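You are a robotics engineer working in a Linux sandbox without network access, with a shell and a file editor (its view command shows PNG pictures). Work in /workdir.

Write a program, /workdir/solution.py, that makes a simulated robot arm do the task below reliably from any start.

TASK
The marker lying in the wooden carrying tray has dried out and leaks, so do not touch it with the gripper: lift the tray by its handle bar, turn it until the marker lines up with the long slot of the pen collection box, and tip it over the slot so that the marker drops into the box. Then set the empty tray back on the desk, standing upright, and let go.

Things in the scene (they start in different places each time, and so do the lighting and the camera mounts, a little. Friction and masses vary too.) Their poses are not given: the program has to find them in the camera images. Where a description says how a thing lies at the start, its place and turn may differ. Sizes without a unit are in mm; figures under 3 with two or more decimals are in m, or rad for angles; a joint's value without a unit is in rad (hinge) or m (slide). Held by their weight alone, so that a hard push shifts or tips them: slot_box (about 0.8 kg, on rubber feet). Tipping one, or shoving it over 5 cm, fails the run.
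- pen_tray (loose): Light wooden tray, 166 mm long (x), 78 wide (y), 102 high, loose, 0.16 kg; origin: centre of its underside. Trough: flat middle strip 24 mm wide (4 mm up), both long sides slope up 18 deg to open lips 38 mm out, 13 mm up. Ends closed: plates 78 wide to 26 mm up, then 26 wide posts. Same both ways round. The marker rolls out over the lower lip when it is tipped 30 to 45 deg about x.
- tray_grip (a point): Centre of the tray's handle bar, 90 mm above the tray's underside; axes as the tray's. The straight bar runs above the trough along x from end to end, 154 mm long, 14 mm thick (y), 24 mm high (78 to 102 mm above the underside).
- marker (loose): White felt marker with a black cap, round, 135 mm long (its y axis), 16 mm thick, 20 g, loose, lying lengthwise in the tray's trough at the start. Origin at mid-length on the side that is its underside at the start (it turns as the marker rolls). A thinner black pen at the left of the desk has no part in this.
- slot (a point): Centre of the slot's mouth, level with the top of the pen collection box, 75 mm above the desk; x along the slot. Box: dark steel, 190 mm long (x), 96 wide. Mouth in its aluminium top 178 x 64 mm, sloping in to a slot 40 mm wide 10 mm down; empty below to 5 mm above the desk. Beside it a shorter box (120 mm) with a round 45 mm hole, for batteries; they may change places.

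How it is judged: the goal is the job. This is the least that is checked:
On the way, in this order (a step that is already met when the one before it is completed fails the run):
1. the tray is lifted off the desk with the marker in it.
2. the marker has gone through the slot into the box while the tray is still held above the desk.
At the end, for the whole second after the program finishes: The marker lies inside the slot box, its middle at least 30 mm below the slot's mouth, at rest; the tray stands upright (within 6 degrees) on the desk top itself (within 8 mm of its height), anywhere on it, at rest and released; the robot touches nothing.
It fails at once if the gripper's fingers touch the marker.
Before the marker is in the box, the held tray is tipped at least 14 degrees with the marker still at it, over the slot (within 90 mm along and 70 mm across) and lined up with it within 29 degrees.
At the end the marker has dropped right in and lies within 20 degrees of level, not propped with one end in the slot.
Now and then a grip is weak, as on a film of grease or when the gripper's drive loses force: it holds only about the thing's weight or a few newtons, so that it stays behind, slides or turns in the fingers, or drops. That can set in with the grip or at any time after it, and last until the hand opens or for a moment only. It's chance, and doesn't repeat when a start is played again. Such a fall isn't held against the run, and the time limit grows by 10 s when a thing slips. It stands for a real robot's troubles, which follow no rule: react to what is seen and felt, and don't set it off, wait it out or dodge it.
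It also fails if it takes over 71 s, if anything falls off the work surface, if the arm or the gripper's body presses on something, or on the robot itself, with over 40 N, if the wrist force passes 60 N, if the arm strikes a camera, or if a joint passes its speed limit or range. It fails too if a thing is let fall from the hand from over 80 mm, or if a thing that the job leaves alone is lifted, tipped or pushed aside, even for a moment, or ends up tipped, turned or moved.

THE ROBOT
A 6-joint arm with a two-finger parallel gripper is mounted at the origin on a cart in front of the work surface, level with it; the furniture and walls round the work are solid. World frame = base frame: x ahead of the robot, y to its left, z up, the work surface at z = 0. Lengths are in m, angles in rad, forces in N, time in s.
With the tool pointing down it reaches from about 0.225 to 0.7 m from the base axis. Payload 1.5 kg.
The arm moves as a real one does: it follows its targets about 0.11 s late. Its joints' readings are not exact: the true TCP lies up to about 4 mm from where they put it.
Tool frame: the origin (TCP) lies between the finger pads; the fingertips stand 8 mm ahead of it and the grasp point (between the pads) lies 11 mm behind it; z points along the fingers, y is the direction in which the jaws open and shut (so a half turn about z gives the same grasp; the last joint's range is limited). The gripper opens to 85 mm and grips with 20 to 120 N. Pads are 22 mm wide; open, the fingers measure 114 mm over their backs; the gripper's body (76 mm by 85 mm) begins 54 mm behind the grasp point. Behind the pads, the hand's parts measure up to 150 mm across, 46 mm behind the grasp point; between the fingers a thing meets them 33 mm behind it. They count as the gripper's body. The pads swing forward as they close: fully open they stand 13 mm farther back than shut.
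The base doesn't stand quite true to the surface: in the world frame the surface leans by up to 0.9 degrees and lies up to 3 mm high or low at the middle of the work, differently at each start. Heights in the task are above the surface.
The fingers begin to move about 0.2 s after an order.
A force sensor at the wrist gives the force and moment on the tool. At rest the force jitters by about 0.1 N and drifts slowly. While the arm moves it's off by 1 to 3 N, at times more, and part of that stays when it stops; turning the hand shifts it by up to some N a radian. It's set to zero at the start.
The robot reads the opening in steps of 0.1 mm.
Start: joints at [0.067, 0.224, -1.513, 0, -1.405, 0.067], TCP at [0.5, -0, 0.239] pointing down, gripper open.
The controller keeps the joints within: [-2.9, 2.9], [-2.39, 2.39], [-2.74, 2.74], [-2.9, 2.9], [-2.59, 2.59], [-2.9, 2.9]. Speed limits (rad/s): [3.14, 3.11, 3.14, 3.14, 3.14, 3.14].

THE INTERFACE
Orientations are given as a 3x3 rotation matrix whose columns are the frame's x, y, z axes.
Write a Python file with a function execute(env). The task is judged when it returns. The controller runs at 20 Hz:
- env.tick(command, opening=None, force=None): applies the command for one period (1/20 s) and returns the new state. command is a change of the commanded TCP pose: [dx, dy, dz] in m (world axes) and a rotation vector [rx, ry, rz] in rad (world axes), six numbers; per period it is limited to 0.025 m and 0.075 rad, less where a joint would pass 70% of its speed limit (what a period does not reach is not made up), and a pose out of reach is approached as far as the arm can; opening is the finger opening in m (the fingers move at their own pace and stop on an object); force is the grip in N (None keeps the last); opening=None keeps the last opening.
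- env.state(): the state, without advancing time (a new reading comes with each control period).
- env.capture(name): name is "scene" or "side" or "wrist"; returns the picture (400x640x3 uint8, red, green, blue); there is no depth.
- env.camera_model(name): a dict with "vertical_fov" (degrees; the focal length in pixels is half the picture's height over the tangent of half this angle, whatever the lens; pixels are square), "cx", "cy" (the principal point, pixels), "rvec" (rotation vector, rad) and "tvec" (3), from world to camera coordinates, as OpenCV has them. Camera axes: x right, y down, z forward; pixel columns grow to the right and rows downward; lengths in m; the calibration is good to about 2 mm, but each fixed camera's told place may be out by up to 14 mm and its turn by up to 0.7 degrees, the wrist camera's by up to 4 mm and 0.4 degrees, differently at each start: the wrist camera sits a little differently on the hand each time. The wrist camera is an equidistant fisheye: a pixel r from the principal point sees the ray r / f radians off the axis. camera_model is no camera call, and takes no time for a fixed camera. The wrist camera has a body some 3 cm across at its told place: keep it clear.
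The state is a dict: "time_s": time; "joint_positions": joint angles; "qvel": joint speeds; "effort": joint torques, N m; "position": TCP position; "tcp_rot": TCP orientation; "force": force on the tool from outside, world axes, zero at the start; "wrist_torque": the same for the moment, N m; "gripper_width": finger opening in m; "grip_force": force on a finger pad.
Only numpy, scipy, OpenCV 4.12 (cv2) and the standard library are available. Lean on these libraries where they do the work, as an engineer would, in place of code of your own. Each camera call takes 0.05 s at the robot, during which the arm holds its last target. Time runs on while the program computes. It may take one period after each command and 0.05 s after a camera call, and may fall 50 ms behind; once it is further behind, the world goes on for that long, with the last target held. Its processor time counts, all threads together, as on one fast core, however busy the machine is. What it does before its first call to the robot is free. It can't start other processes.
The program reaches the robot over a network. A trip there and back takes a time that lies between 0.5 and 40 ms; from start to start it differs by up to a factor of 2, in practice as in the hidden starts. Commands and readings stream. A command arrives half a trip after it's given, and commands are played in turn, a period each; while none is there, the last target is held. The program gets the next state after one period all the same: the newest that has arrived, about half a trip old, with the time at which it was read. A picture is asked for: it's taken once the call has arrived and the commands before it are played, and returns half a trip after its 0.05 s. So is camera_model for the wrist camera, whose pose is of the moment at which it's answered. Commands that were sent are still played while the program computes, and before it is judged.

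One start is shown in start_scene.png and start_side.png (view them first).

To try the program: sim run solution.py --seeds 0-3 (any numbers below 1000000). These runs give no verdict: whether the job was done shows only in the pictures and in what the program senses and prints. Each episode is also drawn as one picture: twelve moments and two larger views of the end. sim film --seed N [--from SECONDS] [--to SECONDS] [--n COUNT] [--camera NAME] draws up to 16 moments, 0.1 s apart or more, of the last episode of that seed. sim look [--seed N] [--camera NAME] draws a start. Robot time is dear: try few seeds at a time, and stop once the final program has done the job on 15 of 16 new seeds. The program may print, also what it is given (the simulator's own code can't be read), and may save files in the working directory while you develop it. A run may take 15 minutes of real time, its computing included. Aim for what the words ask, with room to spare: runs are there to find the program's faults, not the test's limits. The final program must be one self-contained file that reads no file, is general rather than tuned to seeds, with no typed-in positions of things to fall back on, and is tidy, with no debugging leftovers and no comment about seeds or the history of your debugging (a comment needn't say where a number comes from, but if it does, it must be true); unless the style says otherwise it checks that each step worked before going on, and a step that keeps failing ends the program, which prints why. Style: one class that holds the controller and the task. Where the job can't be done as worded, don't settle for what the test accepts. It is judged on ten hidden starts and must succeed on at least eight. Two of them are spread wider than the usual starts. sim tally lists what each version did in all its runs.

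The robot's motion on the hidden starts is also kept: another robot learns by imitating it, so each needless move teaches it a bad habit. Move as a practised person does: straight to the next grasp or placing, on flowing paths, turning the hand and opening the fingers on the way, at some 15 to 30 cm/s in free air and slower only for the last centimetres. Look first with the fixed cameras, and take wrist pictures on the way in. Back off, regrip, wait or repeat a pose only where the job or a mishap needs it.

View /workdir/start_scene.png

View /workdir/start_side.png

```bash
cd /workdir; ls -la; sim --help; python3 -c "import cv2,scipy,numpy;print(cv2.__version__,scipy.__version__,numpy.__version__)"; nproc
```

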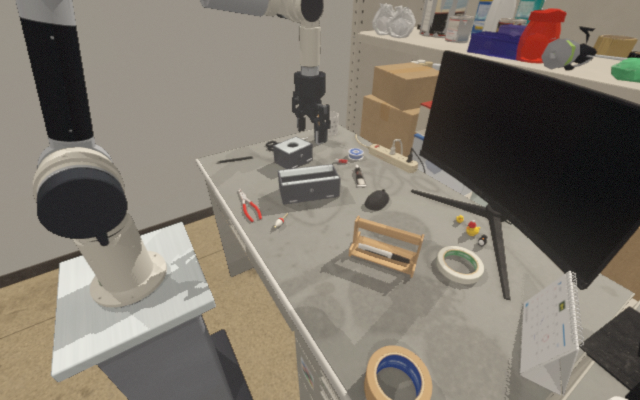

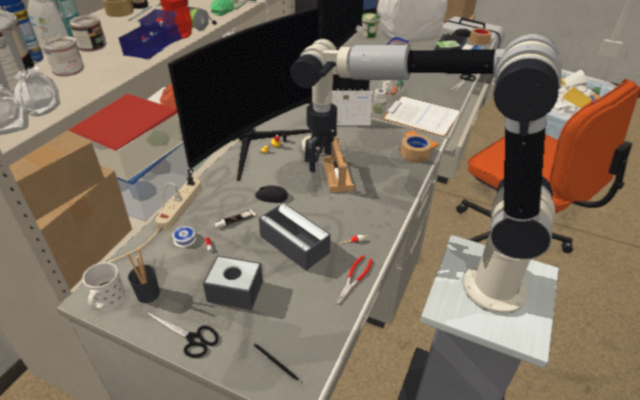

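```text
total 736
drwxr-xr-x  3 agent agent   4096 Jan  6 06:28 .
drwxr-xr-x 23 root  root    4096 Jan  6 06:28 ..
drwxr-xr-x  2 agent agent   4096 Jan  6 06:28 pics
-rw-r--r--  1 agent agent 361810 Jan  1  1970 start_scene.png
-rw-r--r--  1 agent agent 373569 Jan  1  1970 start_side.png
usage: sim [-h] {run,look,film,tally} ...

positional arguments:
  {run,look,film,tally}

options:
  -h, --help            show this help message and exit
4.12.0 1.16.1 2.3.5
4
```

```bash
cd /workdir; for c in run look film tally; do sim $c --help; done; ls pics; for s in 1 2 3 4; do sim look --seed $s; done; ls pics
```

```text
usage: sim run [-h] [--seeds SEEDS] [--film] program

positional arguments:
  program

options:
  -h, --help     show this help message and exit
  --seeds SEEDS
  --film
usage: sim look [-h] [--seed SEED] [--camera CAMERA]

options:
  -h, --help       show this help message and exit
  --seed SEED
  --camera CAMERA
usage: sim film [-h] [--seed SEED] [--from START] [--to STOP] [--n N]
                [--camera CAMERA]

options:
  -h, --help       show this help message and exit
  --seed SEED
  --from START
  --to STOP
  --n N
  --camera CAMERA
usage: sim tally [-h] [program]

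positional arguments:
  program

options:
  -h, --help  show this help message and exit
picture: /workdir/pics/look_1.png
picture: /workdir/pics/look_2.png
picture: /workdir/pics/look_3.png
picture: /workdir/pics/look_4.png
look_1.png
look_2.png
look_3.png
look_4.png
```

View /workdir/pics/look_1.png

View /workdir/pics/look_2.png

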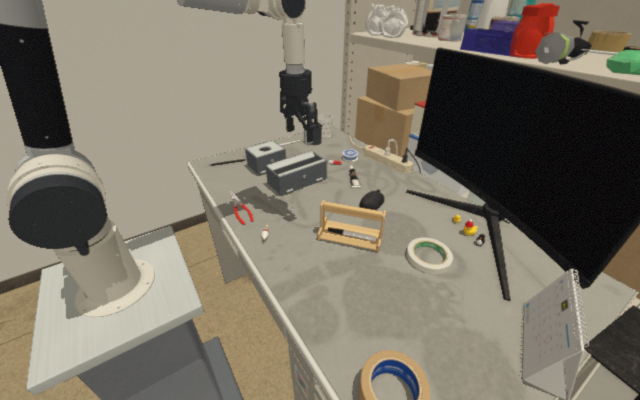

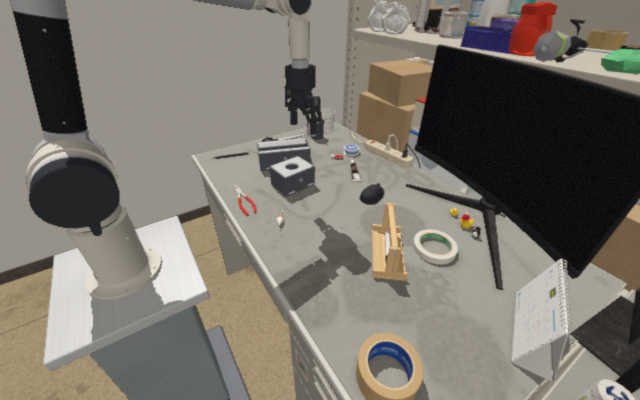

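```bash
cd /workdir; mkdir -p data; cat > probe.py <<'E'
import numpy as np, pickle, os, time
def execute(env):
    d={'state':env.state()}
    for n in ('scene','side','wrist'):
        d[n]=env.capture(n); d[n+'_m']=env.camera_model(n)
    import hashlib
    k=len(os.listdir('data'))
    name='data/p_%s.pkl'%hashlib.md5(d['scene'].tobytes()).hexdigest()[:6]
    pickle.dump(d,open(name,'wb'))
    print(name); print(d['state']); print(d['scene_m'],d['side_m'],d['wrist_m'])
E
time sim run probe.py --seeds 0-3; ls data pics
```

```text
seed 0: ran (1.51 s)
  peaks (forces smoothed over 0.04 s; joint_speed as a share of its limit): {'wrist_N': 0.01, 'joint_speed': 0.0}
  printed:
    data/p_35d0ea.pkl
    {'time_s': 0.0, 'joint_positions': array([ 6.65969594e-02,  2.24354222e-01, -1.51385321e+00,  1.21742890e-04,
           -1.40460140e+00,  6.65711655e-02]), 'qvel': array([ 0.00082262, -0.00063441, -0.00176897, -0.00068591, -0.00197657,
           -0.00012989]), 'effort': array([-1.51109934e-01, -1.82352334e+01,  1.26994909e+01, -6.07727872e-01,
            6.59035101e-03,  2.49103263e-03]), 'position': array([ 4.99746141e-01, -6.97603668e-06,  2.38725981e-01]), 'tcp_rot': array([[ 9.99999254e-01,  5.55832690e-06, -1.22146449e-03],
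           [ 5.60580439e-06, -9.99999999e-01,  3.88658928e-05],
           [-1.22146428e-03, -3.88727111e-05, -9.99999253e-01]]), 'force': array([0., 0., 0.]), 'wrist_torque': array([-4.05021894e-05, -5.69878744e-04,  3.44725579e-04]), 'grip_force': 0.0, 'gripper_width': 0.08544600000000001}
    {'vertical_fov': 67.66894593897183, 'cx': 319.25882749952785, 'cy': 194.68336343732864, 'rvec': array([ 2.0835819 , -0.64809343,  0.29245898]), 'tvec': array([-0.45116072,  0.20732926,  0.72059602])} {'vertical_fov': 44.997859493134, 'cx': 320.15155901790905, 'cy': 197.65197357894888, 'rvec': array([ 0.53110044, -2.64157104,  1.23341327]), 'tvec': array([0.43571101, 0.21712287, 1.25955769])} {'vertical_fov': 64.56345594931702, 'cx': 320.32719647883937, 'cy': 202.47121899222242, 'rvec': array([-2.08279923,  2.08026723,  0.27461571]), 'tvec': array([0.01334788, 0.44838179, 0.50641745])}
seed 1: ran (1.52 s)
  peaks (forces smoothed over 0.04 s; joint_speed as a share of its limit): {'wrist_N': 0.01, 'joint_speed': 0.0}
  printed:
    data/p_129272.pkl
    {'time_s': 0.0, 'joint_positions': array([ 6.66044250e-02,  2.24359410e-01, -1.51387541e+00,  1.05315954e-04,
           -1.40460235e+00,  6.66064747e-02]), 'qvel': array([-0.00031318,  0.00056518, -0.00123138, -0.00045205,  0.00187907,
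            0.0016136 ]), 'effort': array([-3.91686808e-02, -1.79872016e+01,  1.27547559e+01, -5.91650292e-01,
            3.90540650e-02,  5.92923934e-03]), 'position': array([ 4.99737962e-01, -8.66743972e-06,  2.38714832e-01]), 'tcp_rot': array([[ 9.99999220e-01, -1.95485727e-05, -1.24866761e-03],
           [-1.95226085e-05, -1.00000000e+00,  2.08056820e-05],
           [-1.24866802e-03, -2.07812885e-05, -9.99999220e-01]]), 'force': array([0., 0., 0.]), 'wrist_torque': array([0.00660522, 0.00440323, 0.00248892]), 'grip_force': 0.0, 'gripper_width': 0.08544600000000001}
    {'vertical_fov': 67.66894593897183, 'cx': 319.25882749952785, 'cy': 194.68336343732864, 'rvec': array([ 2.10046719, -0.63753473,  0.31541903]), 'tvec': array([-0.47252249,  0.21317407,  0.68810079])} {'vertical_fov': 44.997859493134, 'cx': 320.15155901790905, 'cy': 197.65197357894888, 'rvec': array([ 0.52115673, -2.66964996,  1.24239098]), 'tvec': array([0.43212718, 0.22263665, 1.2849041 ])} {'vertical_fov': 64.56345594931702, 'cx': 320.32719647883937, 'cy': 202.47121899222242, 'rvec': array([-2.08279244,  2.0802713 ,  0.27461357]), 'tvec': array([0.01334708, 0.44837861, 0.5064202 ])}
seed 2: ran (1.54 s)
  peaks (forces smoothed over 0.04 s; joint_speed as a share of its limit): {'wrist_N': 0.01, 'joint_speed': 0.0}
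  printed:
    data/p_a2240d.pkl
    {'time_s': 0.0, 'joint_positions': array([ 6.66297435e-02,  2.24368647e-01, -1.51386248e+00,  1.20952094e-04,
           -1.40461105e+00,  6.66173956e-02]), 'qvel': array([-0.00079491, -0.00095143,  0.00115479,  0.00038772,  0.00038858,
           -0.00133341]), 'effort': array([-1.75569824e-01, -2.53126564e+01,  1.26863130e+01, -6.11206466e-01,
            1.10279446e-03, -4.52691720e-03]), 'position': array([4.99739506e-01, 8.73026346e-06, 2.38714939e-01]), 'tcp_rot': array([[ 9.99999213e-01, -7.75590846e-06, -1.25469069e-03],
           [-7.71096228e-06, -9.99999999e-01,  3.58273575e-05],
           [-1.25469096e-03, -3.58176544e-05, -9.99999212e-01]]), 'force': array([0., 0., 0.]), 'wrist_torque': array([-0.0001014 ,  0.00095959,  0.00072362]), 'grip_force': 0.0, 'gripper_width': 0.08544600000000001}
    {'vertical_fov': 67.66894593897183, 'cx': 319.25882749952785, 'cy': 194.68336343732864, 'rvec': array([ 2.09894569, -0.62116539,  0.32328936]), 'tvec': array([-0.45618631,  0.18509942,  0.71350488])} {'vertical_fov': 44.997859493134, 'cx': 320.15155901790905, 'cy': 197.65197357894888, 'rvec': array([ 0.52178608, -2.63566505,  1.2030663 ]), 'tvec': array([0.48264456, 0.21263393, 1.26025521])} {'vertical_fov': 64.56345594931702, 'cx': 320.32719647883937, 'cy': 202.47121899222242, 'rvec': array([-2.08280136,  2.08026563,  0.27461602]), 'tvec': array([0.01334834, 0.44837988, 0.50641969])}
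seed 3: ran (1.52 s)
  peaks (forces smoothed over 0.04 s; joint_speed as a share of its limit): {'wrist_N': 0.01, 'joint_speed': 0.0}
  printed:
    data/p_5e25c6.pkl
    {'time_s': 0.0, 'joint_positions': array([ 6.66077585e-02,  2.24372379e-01, -1.51387298e+00,  1.16527599e-04,
           -1.40457422e+00,  6.65992739e-02]), 'qvel': array([-0.00079024,  0.00093661, -0.00078271,  0.00101821,  0.00076044,
           -0.000958  ]), 'effort': array([-1.00166583e-02, -1.85528081e+01,  1.26355153e+01, -5.89362965e-01,
           -1.94648288e-02, -8.64793124e-04]), 'position': array([ 4.99746689e-01, -3.09113543e-06,  2.38708865e-01]), 'tcp_rot': array([[ 9.99999241e-01, -1.08852919e-05, -1.23185631e-03],
           [-1.08446437e-05, -9.99999999e-01,  3.30041420e-05],
           [-1.23185667e-03, -3.29907580e-05, -9.99999241e-01]]), 'force': array([0., 0., 0.]), 'wrist_torque': array([-0.00519992,  0.00081445,  0.00396403]), 'grip_force': 0.0, 'gripper_width': 0.08544600000000001}
    {'vertical_fov': 67.66894593897183, 'cx': 319.25882749952785, 'cy': 194.68336343732864, 'rvec': array([ 2.10998369, -0.55903238,  0.3454811 ]), 'tvec': array([-0.45505978,  0.17870383,  0.703052  ])} {'vertical_fov': 44.997859493134, 'cx': 320.15155901790905, 'cy': 197.65197357894888, 'rvec': array([ 0.60007145, -2.62175002,  1.23672156]), 'tvec': array([0.44423413, 0.23369152, 1.26182782])} {'vertical_fov': 64.56345594931702, 'cx': 320.32719647883937, 'cy': 202.47121899222242, 'rvec': array([-2.08279184,  2.08027477,  0.27461352]), 'tvec': array([0.01334639, 0.44838512, 0.50641569])}
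4 run
data:
p_129272.pkl
p_35d0ea.pkl
p_5e25c6.pkl
p_a2240d.pkl

pics:
look_1.png
look_2.png
look_3.png
look_4.png

real	0m4.858s
user	0m0.028s
sys	0m0.000s
```

```bash
cd /workdir; mv data/p_35d0ea.pkl data/s0.pkl; mv data/p_129272.pkl data/s1.pkl; mv data/p_a2240d.pkl data/s2.pkl; mv data/p_5e25c6.pkl data/s3.pkl
cat > v.py <<'E'
import pickle,cv2,numpy as np
rows=[]
for s in range(4):
    d=pickle.load(open(f'data/s{s}.pkl','rb'))
    rows.append(np.hstack([d[n] for n in('scene','side','wrist')]))
    if s==0:
        for n in('scene','side','wrist'):
            m=d[n+'_m'];R=cv2.Rodrigues(m['rvec'])[0];print(n,-R.T@m['tvec'],R.T)
cv2.imwrite('pics/a.png',np.vstack(rows)[...,::-1])
E
python3 v.py
```

View /workdir/pics/a.png

```text
scene [ 0.13060016 -0.66046642  0.55903287] [[ 0.83417835 -0.33563375  0.43760309]
 [-0.55019339 -0.45199521  0.70213073]
 [-0.03786427 -0.82646858 -0.56170809]]
side [0.06830184 0.92886807 0.97775813] [[-0.92041778 -0.243189    0.30608857]
 [-0.39080671  0.59252248 -0.70440558]
 [-0.01006067 -0.76796889 -0.64040812]]
wrist [0.56431898 0.01391334 0.37287201] [[ 1.18073749e-03 -9.65813271e-01 -2.59236052e-01]
 [-9.99999266e-01 -1.21049932e-03 -4.48252367e-05]
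 [-2.70512256e-04  2.59235915e-01 -9.65813992e-01]]
```

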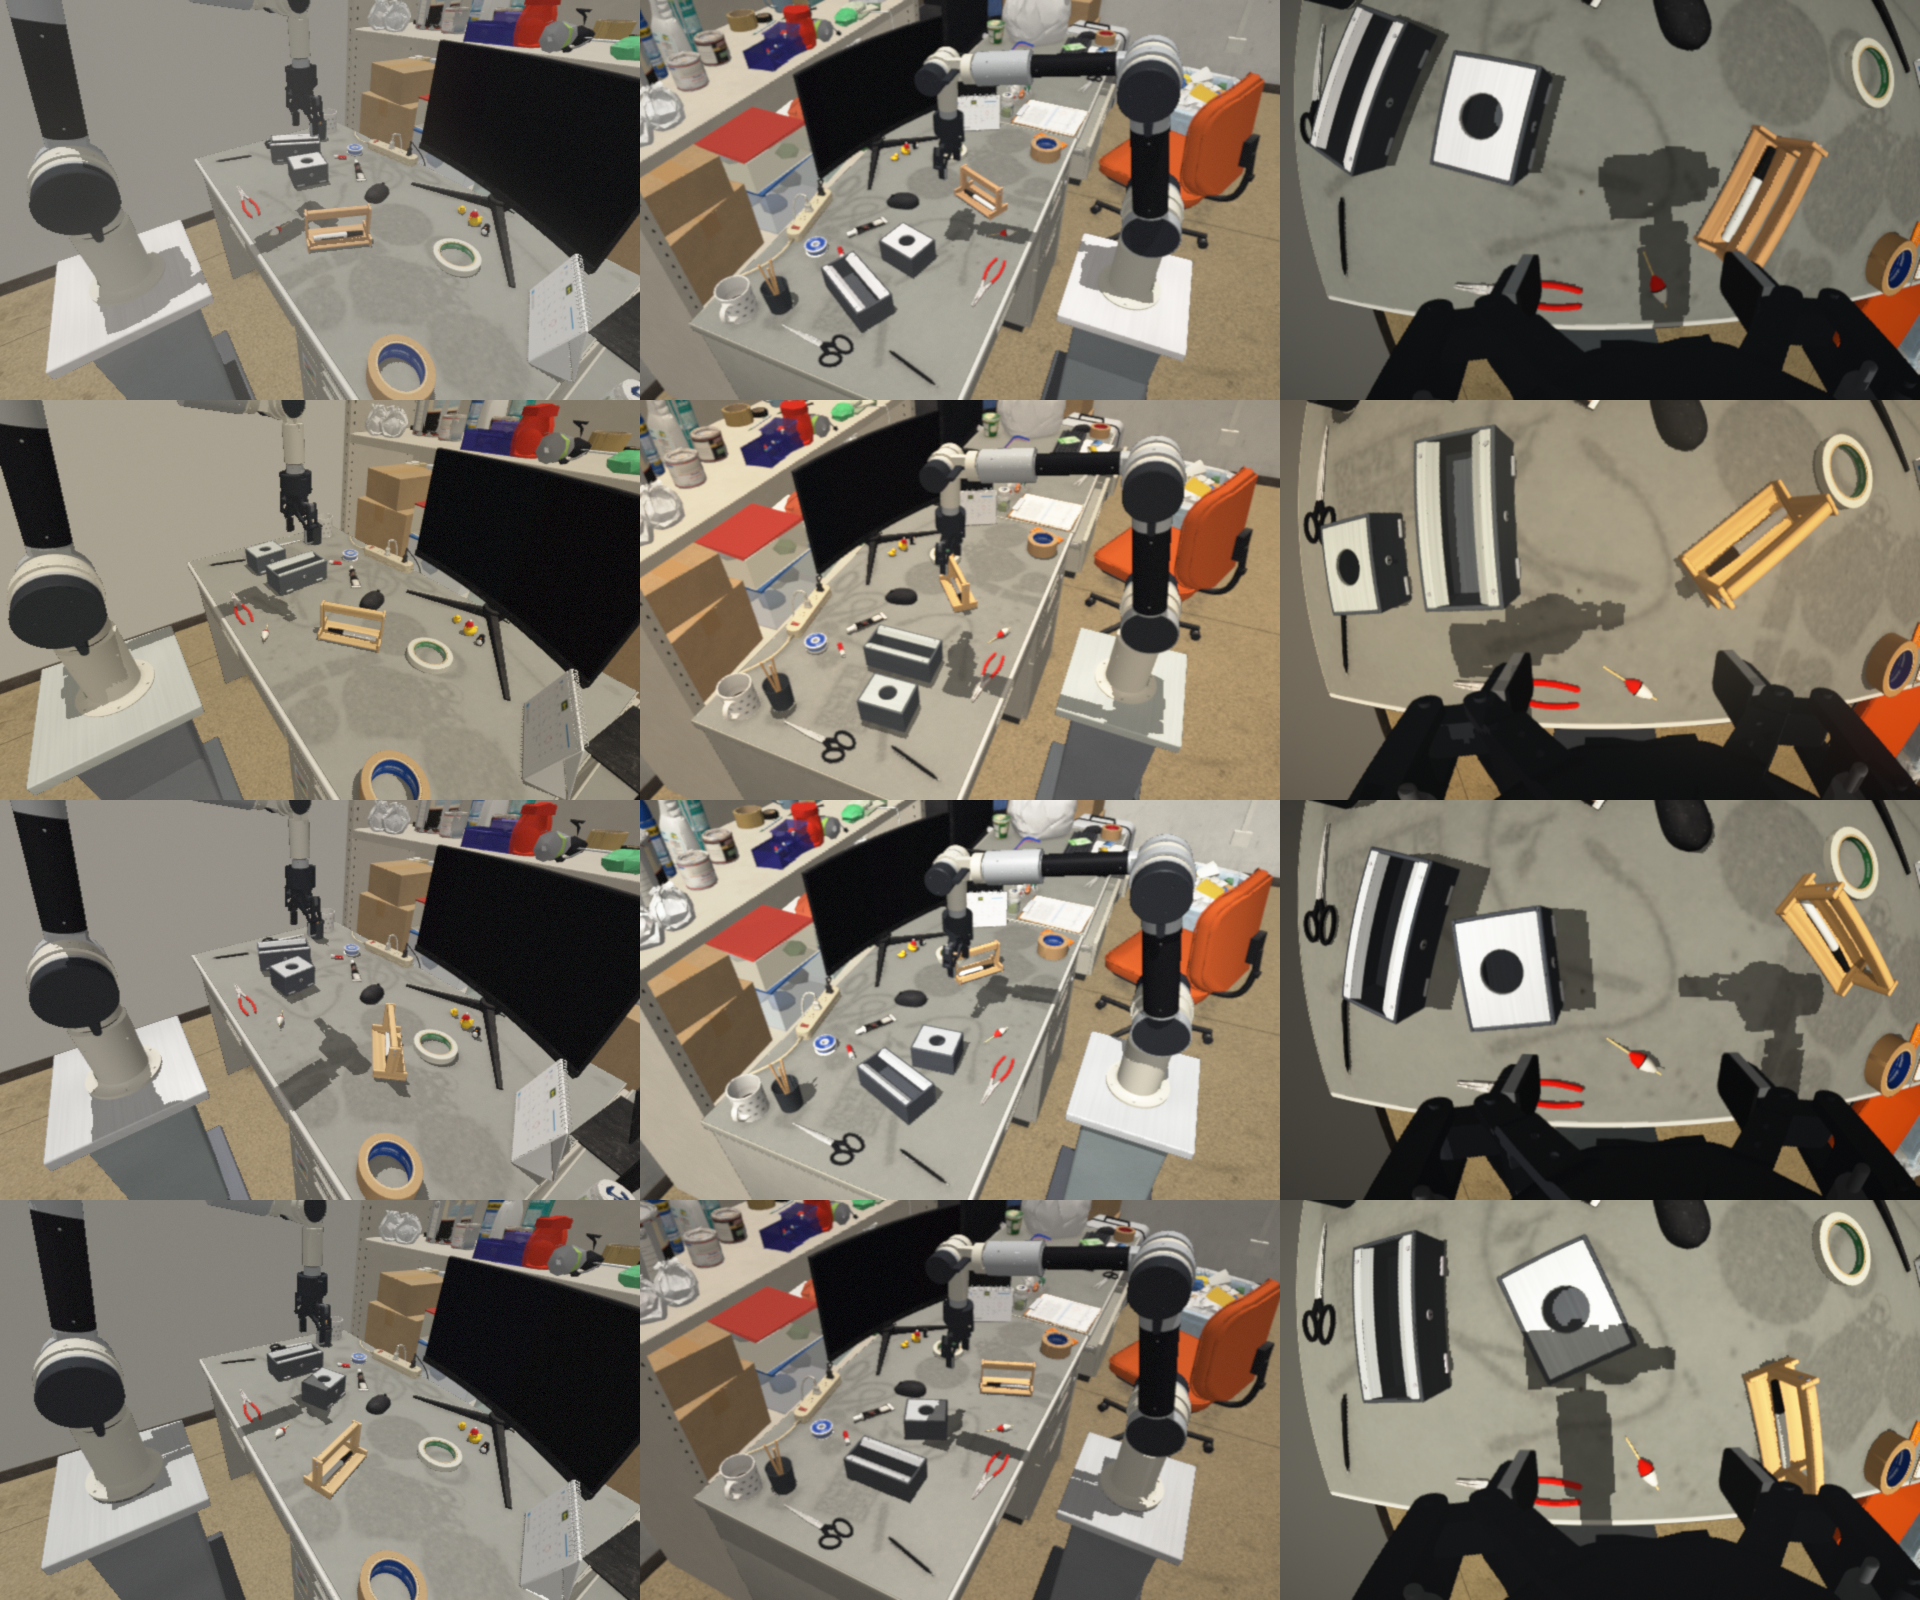

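```bash
cd /workdir; sed -i '/print(name)/c\    print(name)' probe.py; sim run probe.py --seeds 4-27 > o.txt; python3 - <<'E'
import re,os
t=open('o.txt').read()
for s,n in re.findall(r'seed (\d+):.*?(data/p_\w+.pkl)',t,re.S): os.rename(n,f'data/s{s}.pkl')
import pickle,cv2,numpy as np
D=[pickle.load(open(f'data/s{s}.pkl','rb')) for s in range(28)]
im=[cv2.resize(d['wrist'],(480,300),interpolation=cv2.INTER_AREA) for d in D[4:]]
cv2.imwrite('pics/a.png',np.vstack([np.hstack(im[i:i+4]) for i in range(0,24,4)])[...,::-1])
z=lambda a:cv2.resize(a,None,fx=4,fy=4,interpolation=cv2.INTER_CUBIC)
cv2.imwrite('pics/b.png',np.vstack([np.hstack([z(D[1]['wrist'][15:225,30:260]),z(D[1]['wrist'][15:225,370:600])]),np.hstack([z(D[0]['wrist'][0:210,10:240]),z(D[0]['wrist'][90:300,370:600])])])[...,::-1])
E
```

View /workdir/pics/a.png

View /workdir/pics/b.png

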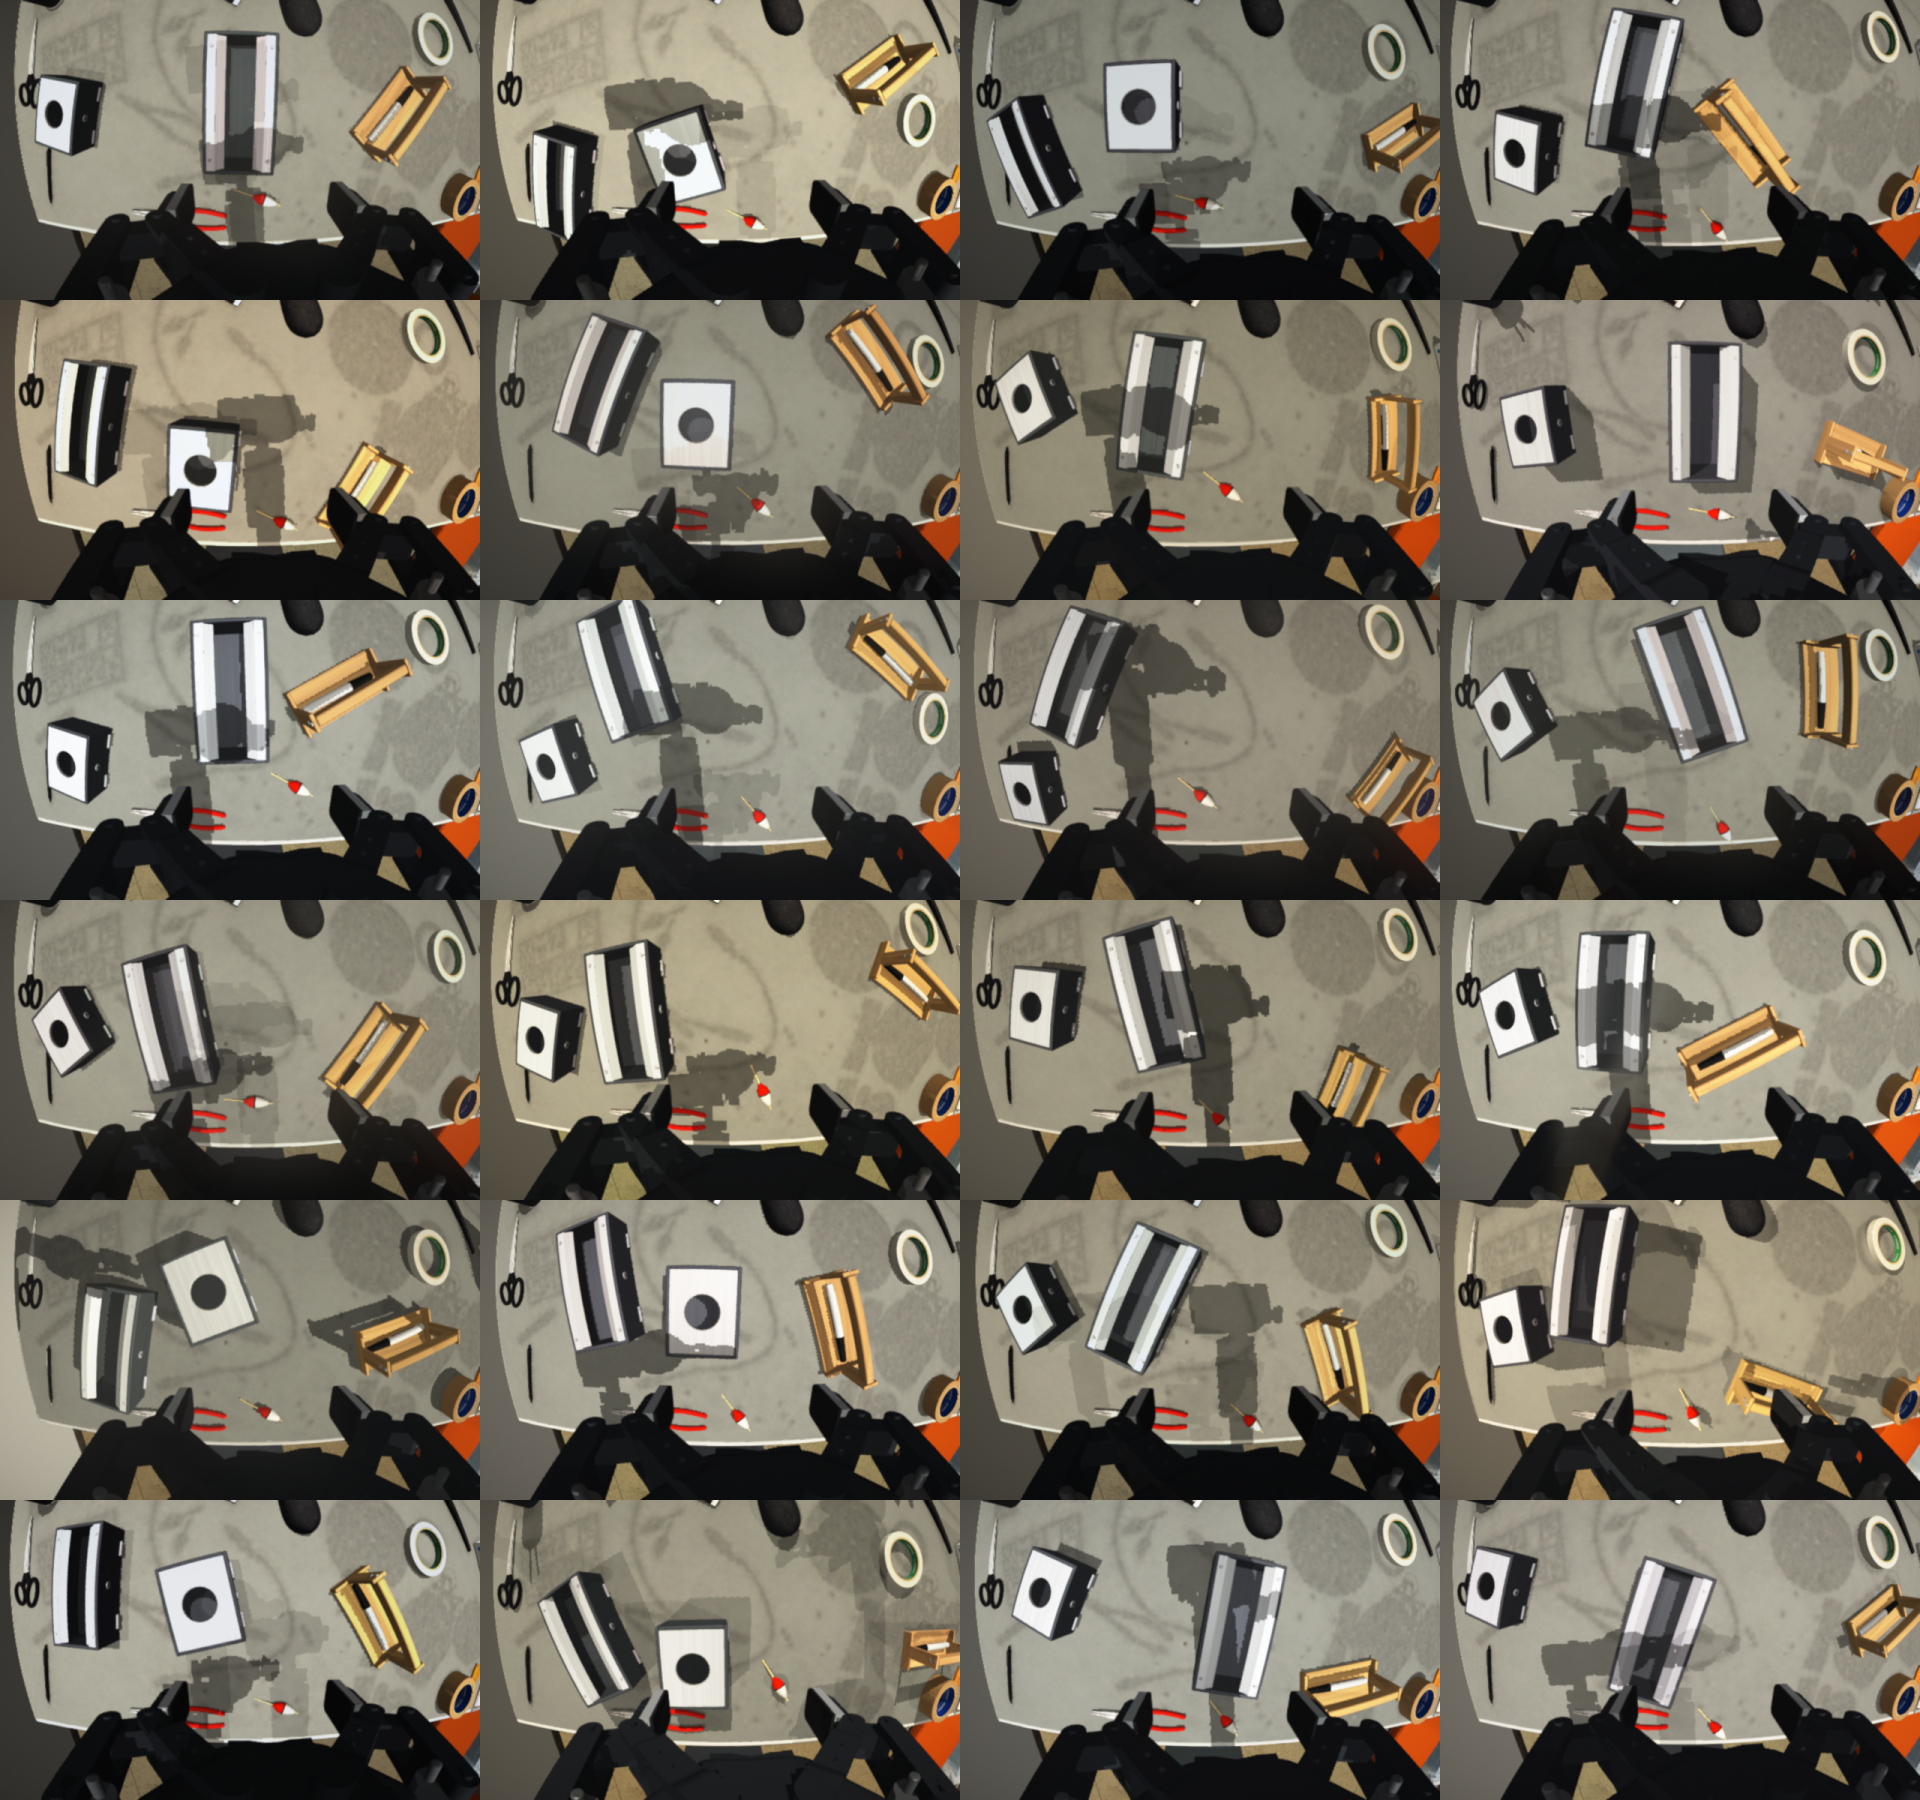

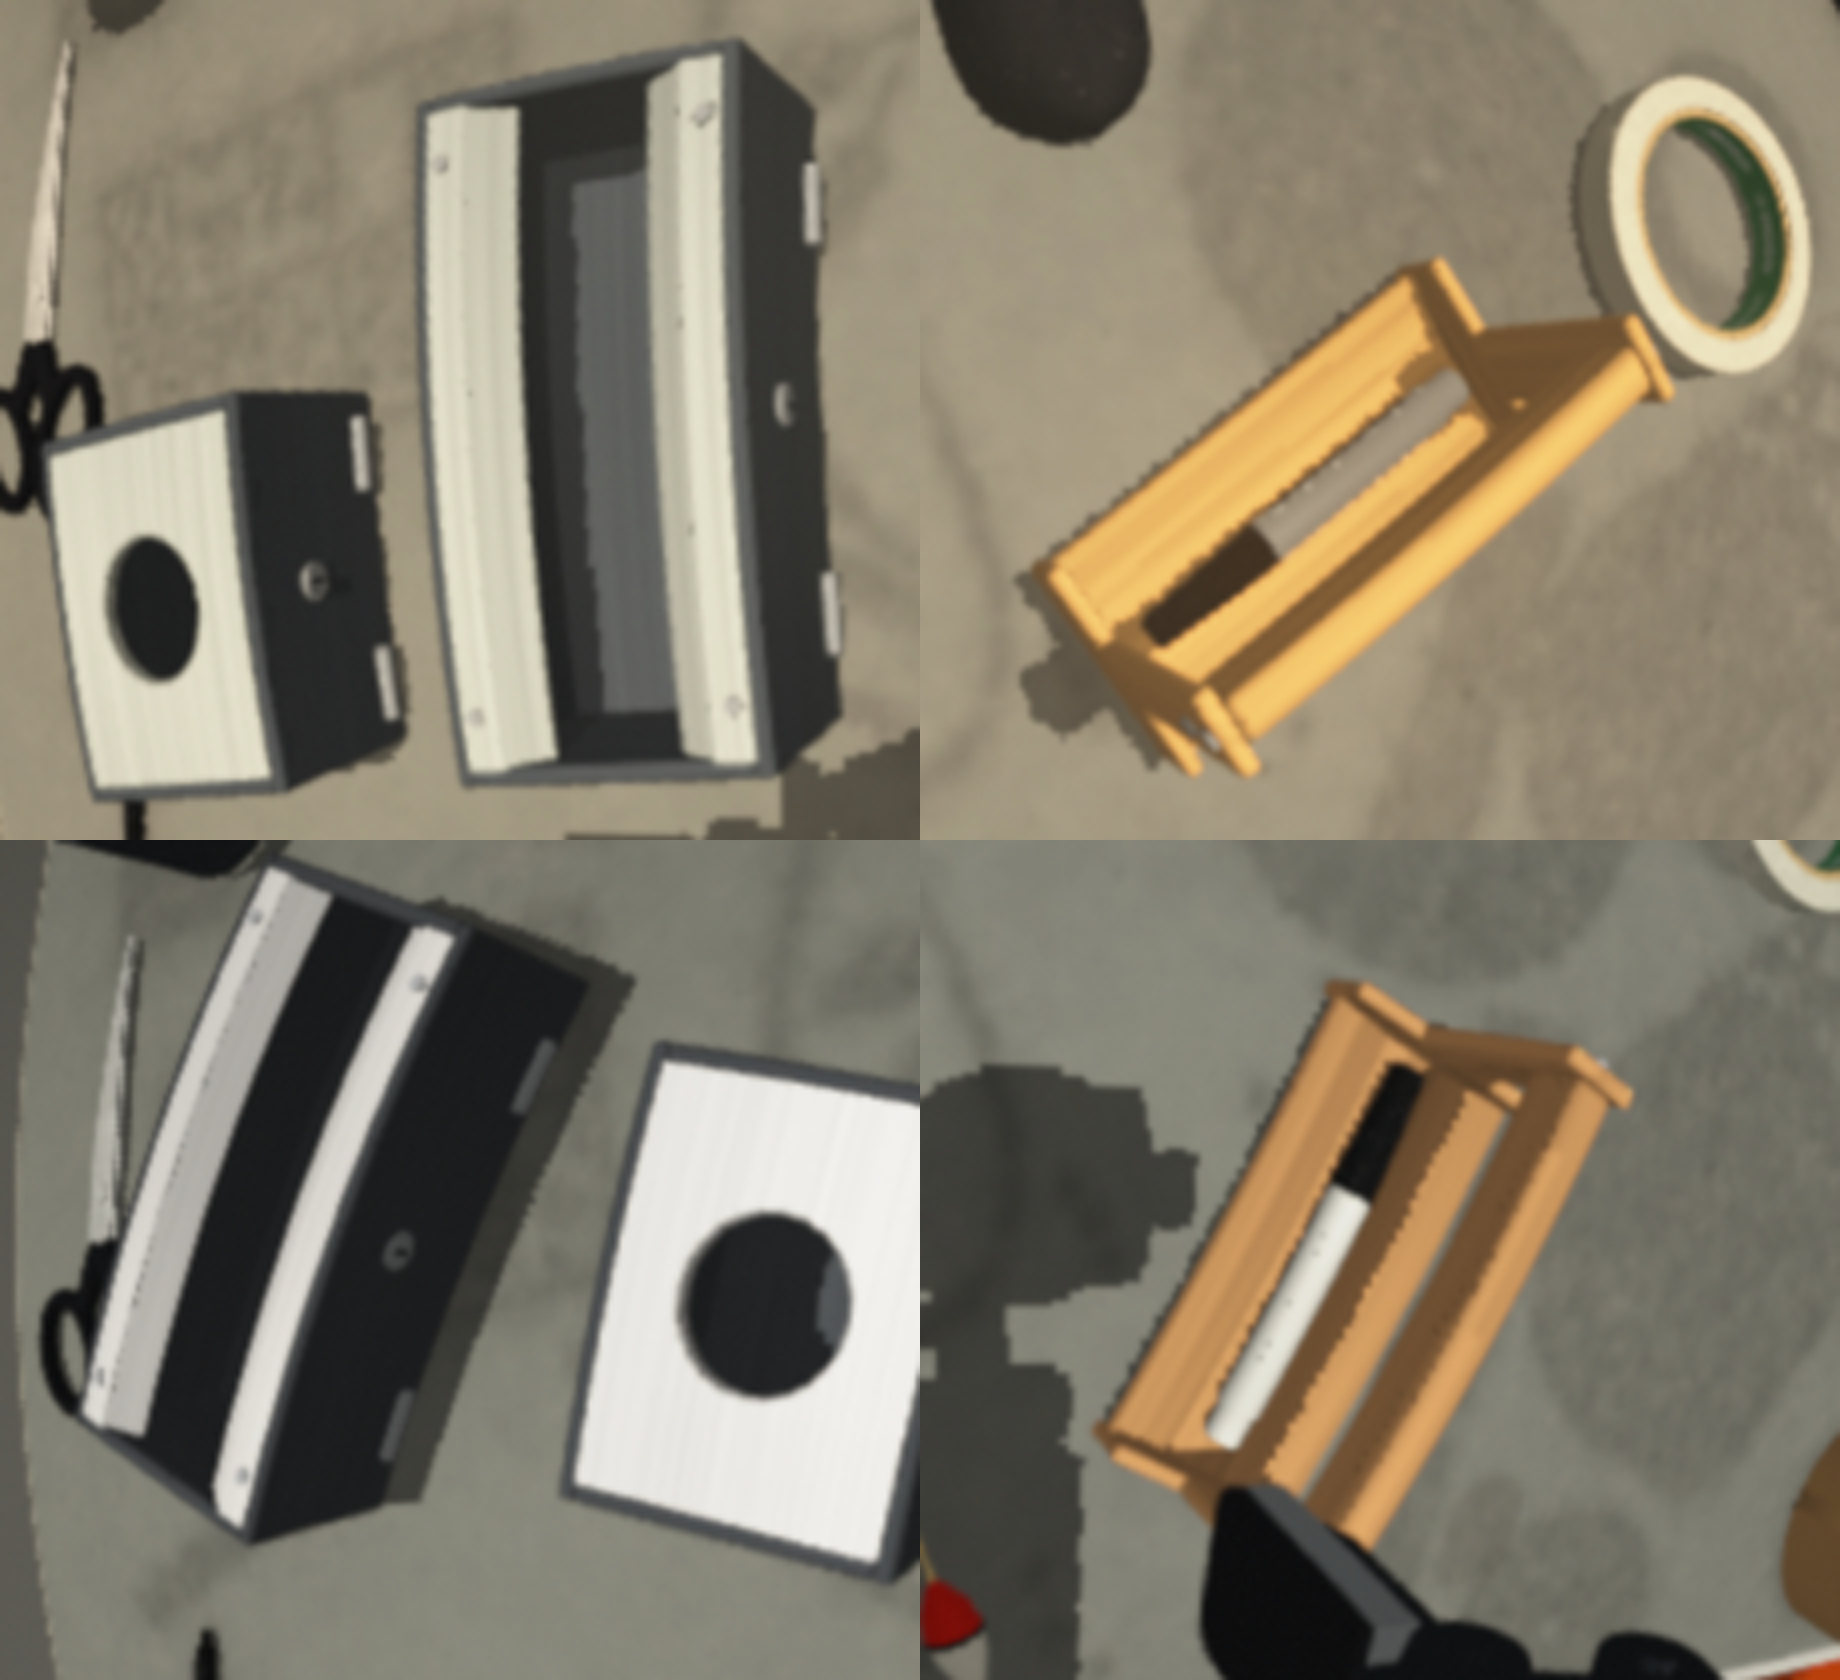

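```bash
cd /workdir; cat > v.py <<'E'
import pickle,cv2,numpy as np
rows=[]
for s in (0,5,8,11,14,23):
    d=pickle.load(open(f'data/s{s}.pkl','rb'))
    r=[]
    for n in('scene','side','wrist'):
        f=d[n].astype(np.float32)+8
        L=np.log(f)
        a=L[...,0]-L[...,2]; b=L[...,1]-L[...,2]
        g=f.mean(2); m=(g>70)&(g<200)
        a0,b0=np.median(a[100:300,200:440][m[100:300,200:440]]),np.median(b[100:300,200:440][m[100:300,200:440]])
        a-=a0;b-=b0
        w=np.clip((a-0.15)/0.35,0,1)*np.clip((b/np.maximum(a,1e-3)-0.3)/0.12,0,1)
        print(s,n,a0,b0,np.percentile(a[w>.9],[10,50,90]),np.percentile((b/np.maximum(a,1e-3))[w>.9],[10,50,90]))
        r.append((w*255).astype(np.uint8))
    rows.append(np.hstack(r))
cv2.imwrite('pics/a.png',cv2.resize(np.vstack(rows),None,fx=.8,fy=.8,interpolation=cv2.INTER_AREA))
E
python3 v.py
```

View /workdir/pics/a.png

```text
0 scene 0.07951212 0.06331205 [0.47053432 0.4858017  1.03451834] [0.6874364  0.71815455 0.85175902]
0 side 0.086473465 0.07031679 [0.49084187 1.28222489 1.36969042] [0.42118889 0.44341952 0.58715993]
0 wrist 0.09601498 0.09097195 [0.59156132 0.63487244 2.07173824] [0.51211593 0.54310232 0.5680652 ]
5 scene 0.13353157 0.09294605 [0.48114419 0.52187538 1.27482927] [0.59248602 0.70712793 0.88999131]
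5 side 0.1718502 0.11211729 [0.55638838 1.29900169 1.38434315] [0.41833043 0.44858551 0.63954666]
5 wrist 0.1843648 0.14502573 [0.50878239 0.58180761 1.92947817] [0.53957236 0.58597267 0.70722452]
8 scene 0.17010641 0.11423826 [0.46747065 0.65022016 1.0561676 ] [0.69379318 0.79809248 0.94754606]
8 side 0.19131708 0.13192749 [0.81691122 1.20771623 1.26908517] [0.41076899 0.42754421 0.73830317]
8 wrist 0.25131464 0.1729536 [0.51635232 0.63023329 1.89639473] [0.52419531 0.54787296 0.72062727]
11 scene 0.10008383 0.07045174 [0.46901083 0.49278593 1.0418726 ] [0.56381994 0.69369462 0.85122802]
11 side 0.10146952 0.0731225 [0.50466633 1.33229113 1.40033793] [0.42742682 0.44920561 0.58509946]
11 wrist 0.13534117 0.095963955 [0.56746817 0.67558908 2.23623681] [0.56161916 0.58597791 0.66823894]
14 scene 0.09716368 0.076161385 [0.50897217 0.79013968 1.08043671] [0.74844652 0.82131147 0.88752699]
14 side 0.1335311 0.093400955 [0.49507761 1.29593563 1.38695908] [0.42013478 0.4445726  0.60289629]
14 wrist 0.16062307 0.120286465 [0.50214171 0.60803175 1.91881847] [0.49810308 0.57005894 0.63489455]
23 scene 0.14403915 0.1017828 [0.47346711 0.92466593 1.13644648] [0.70610267 0.83054283 0.88106173]
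23 side 0.18482494 0.13062048 [0.49689341 1.32540607 1.39381409] [0.42246881 0.4448674  0.65098792]
23 wrist 0.22793198 0.16653776 [0.53932285 0.63226938 2.24439573] [0.55435264 0.63882107 0.73282881]
```

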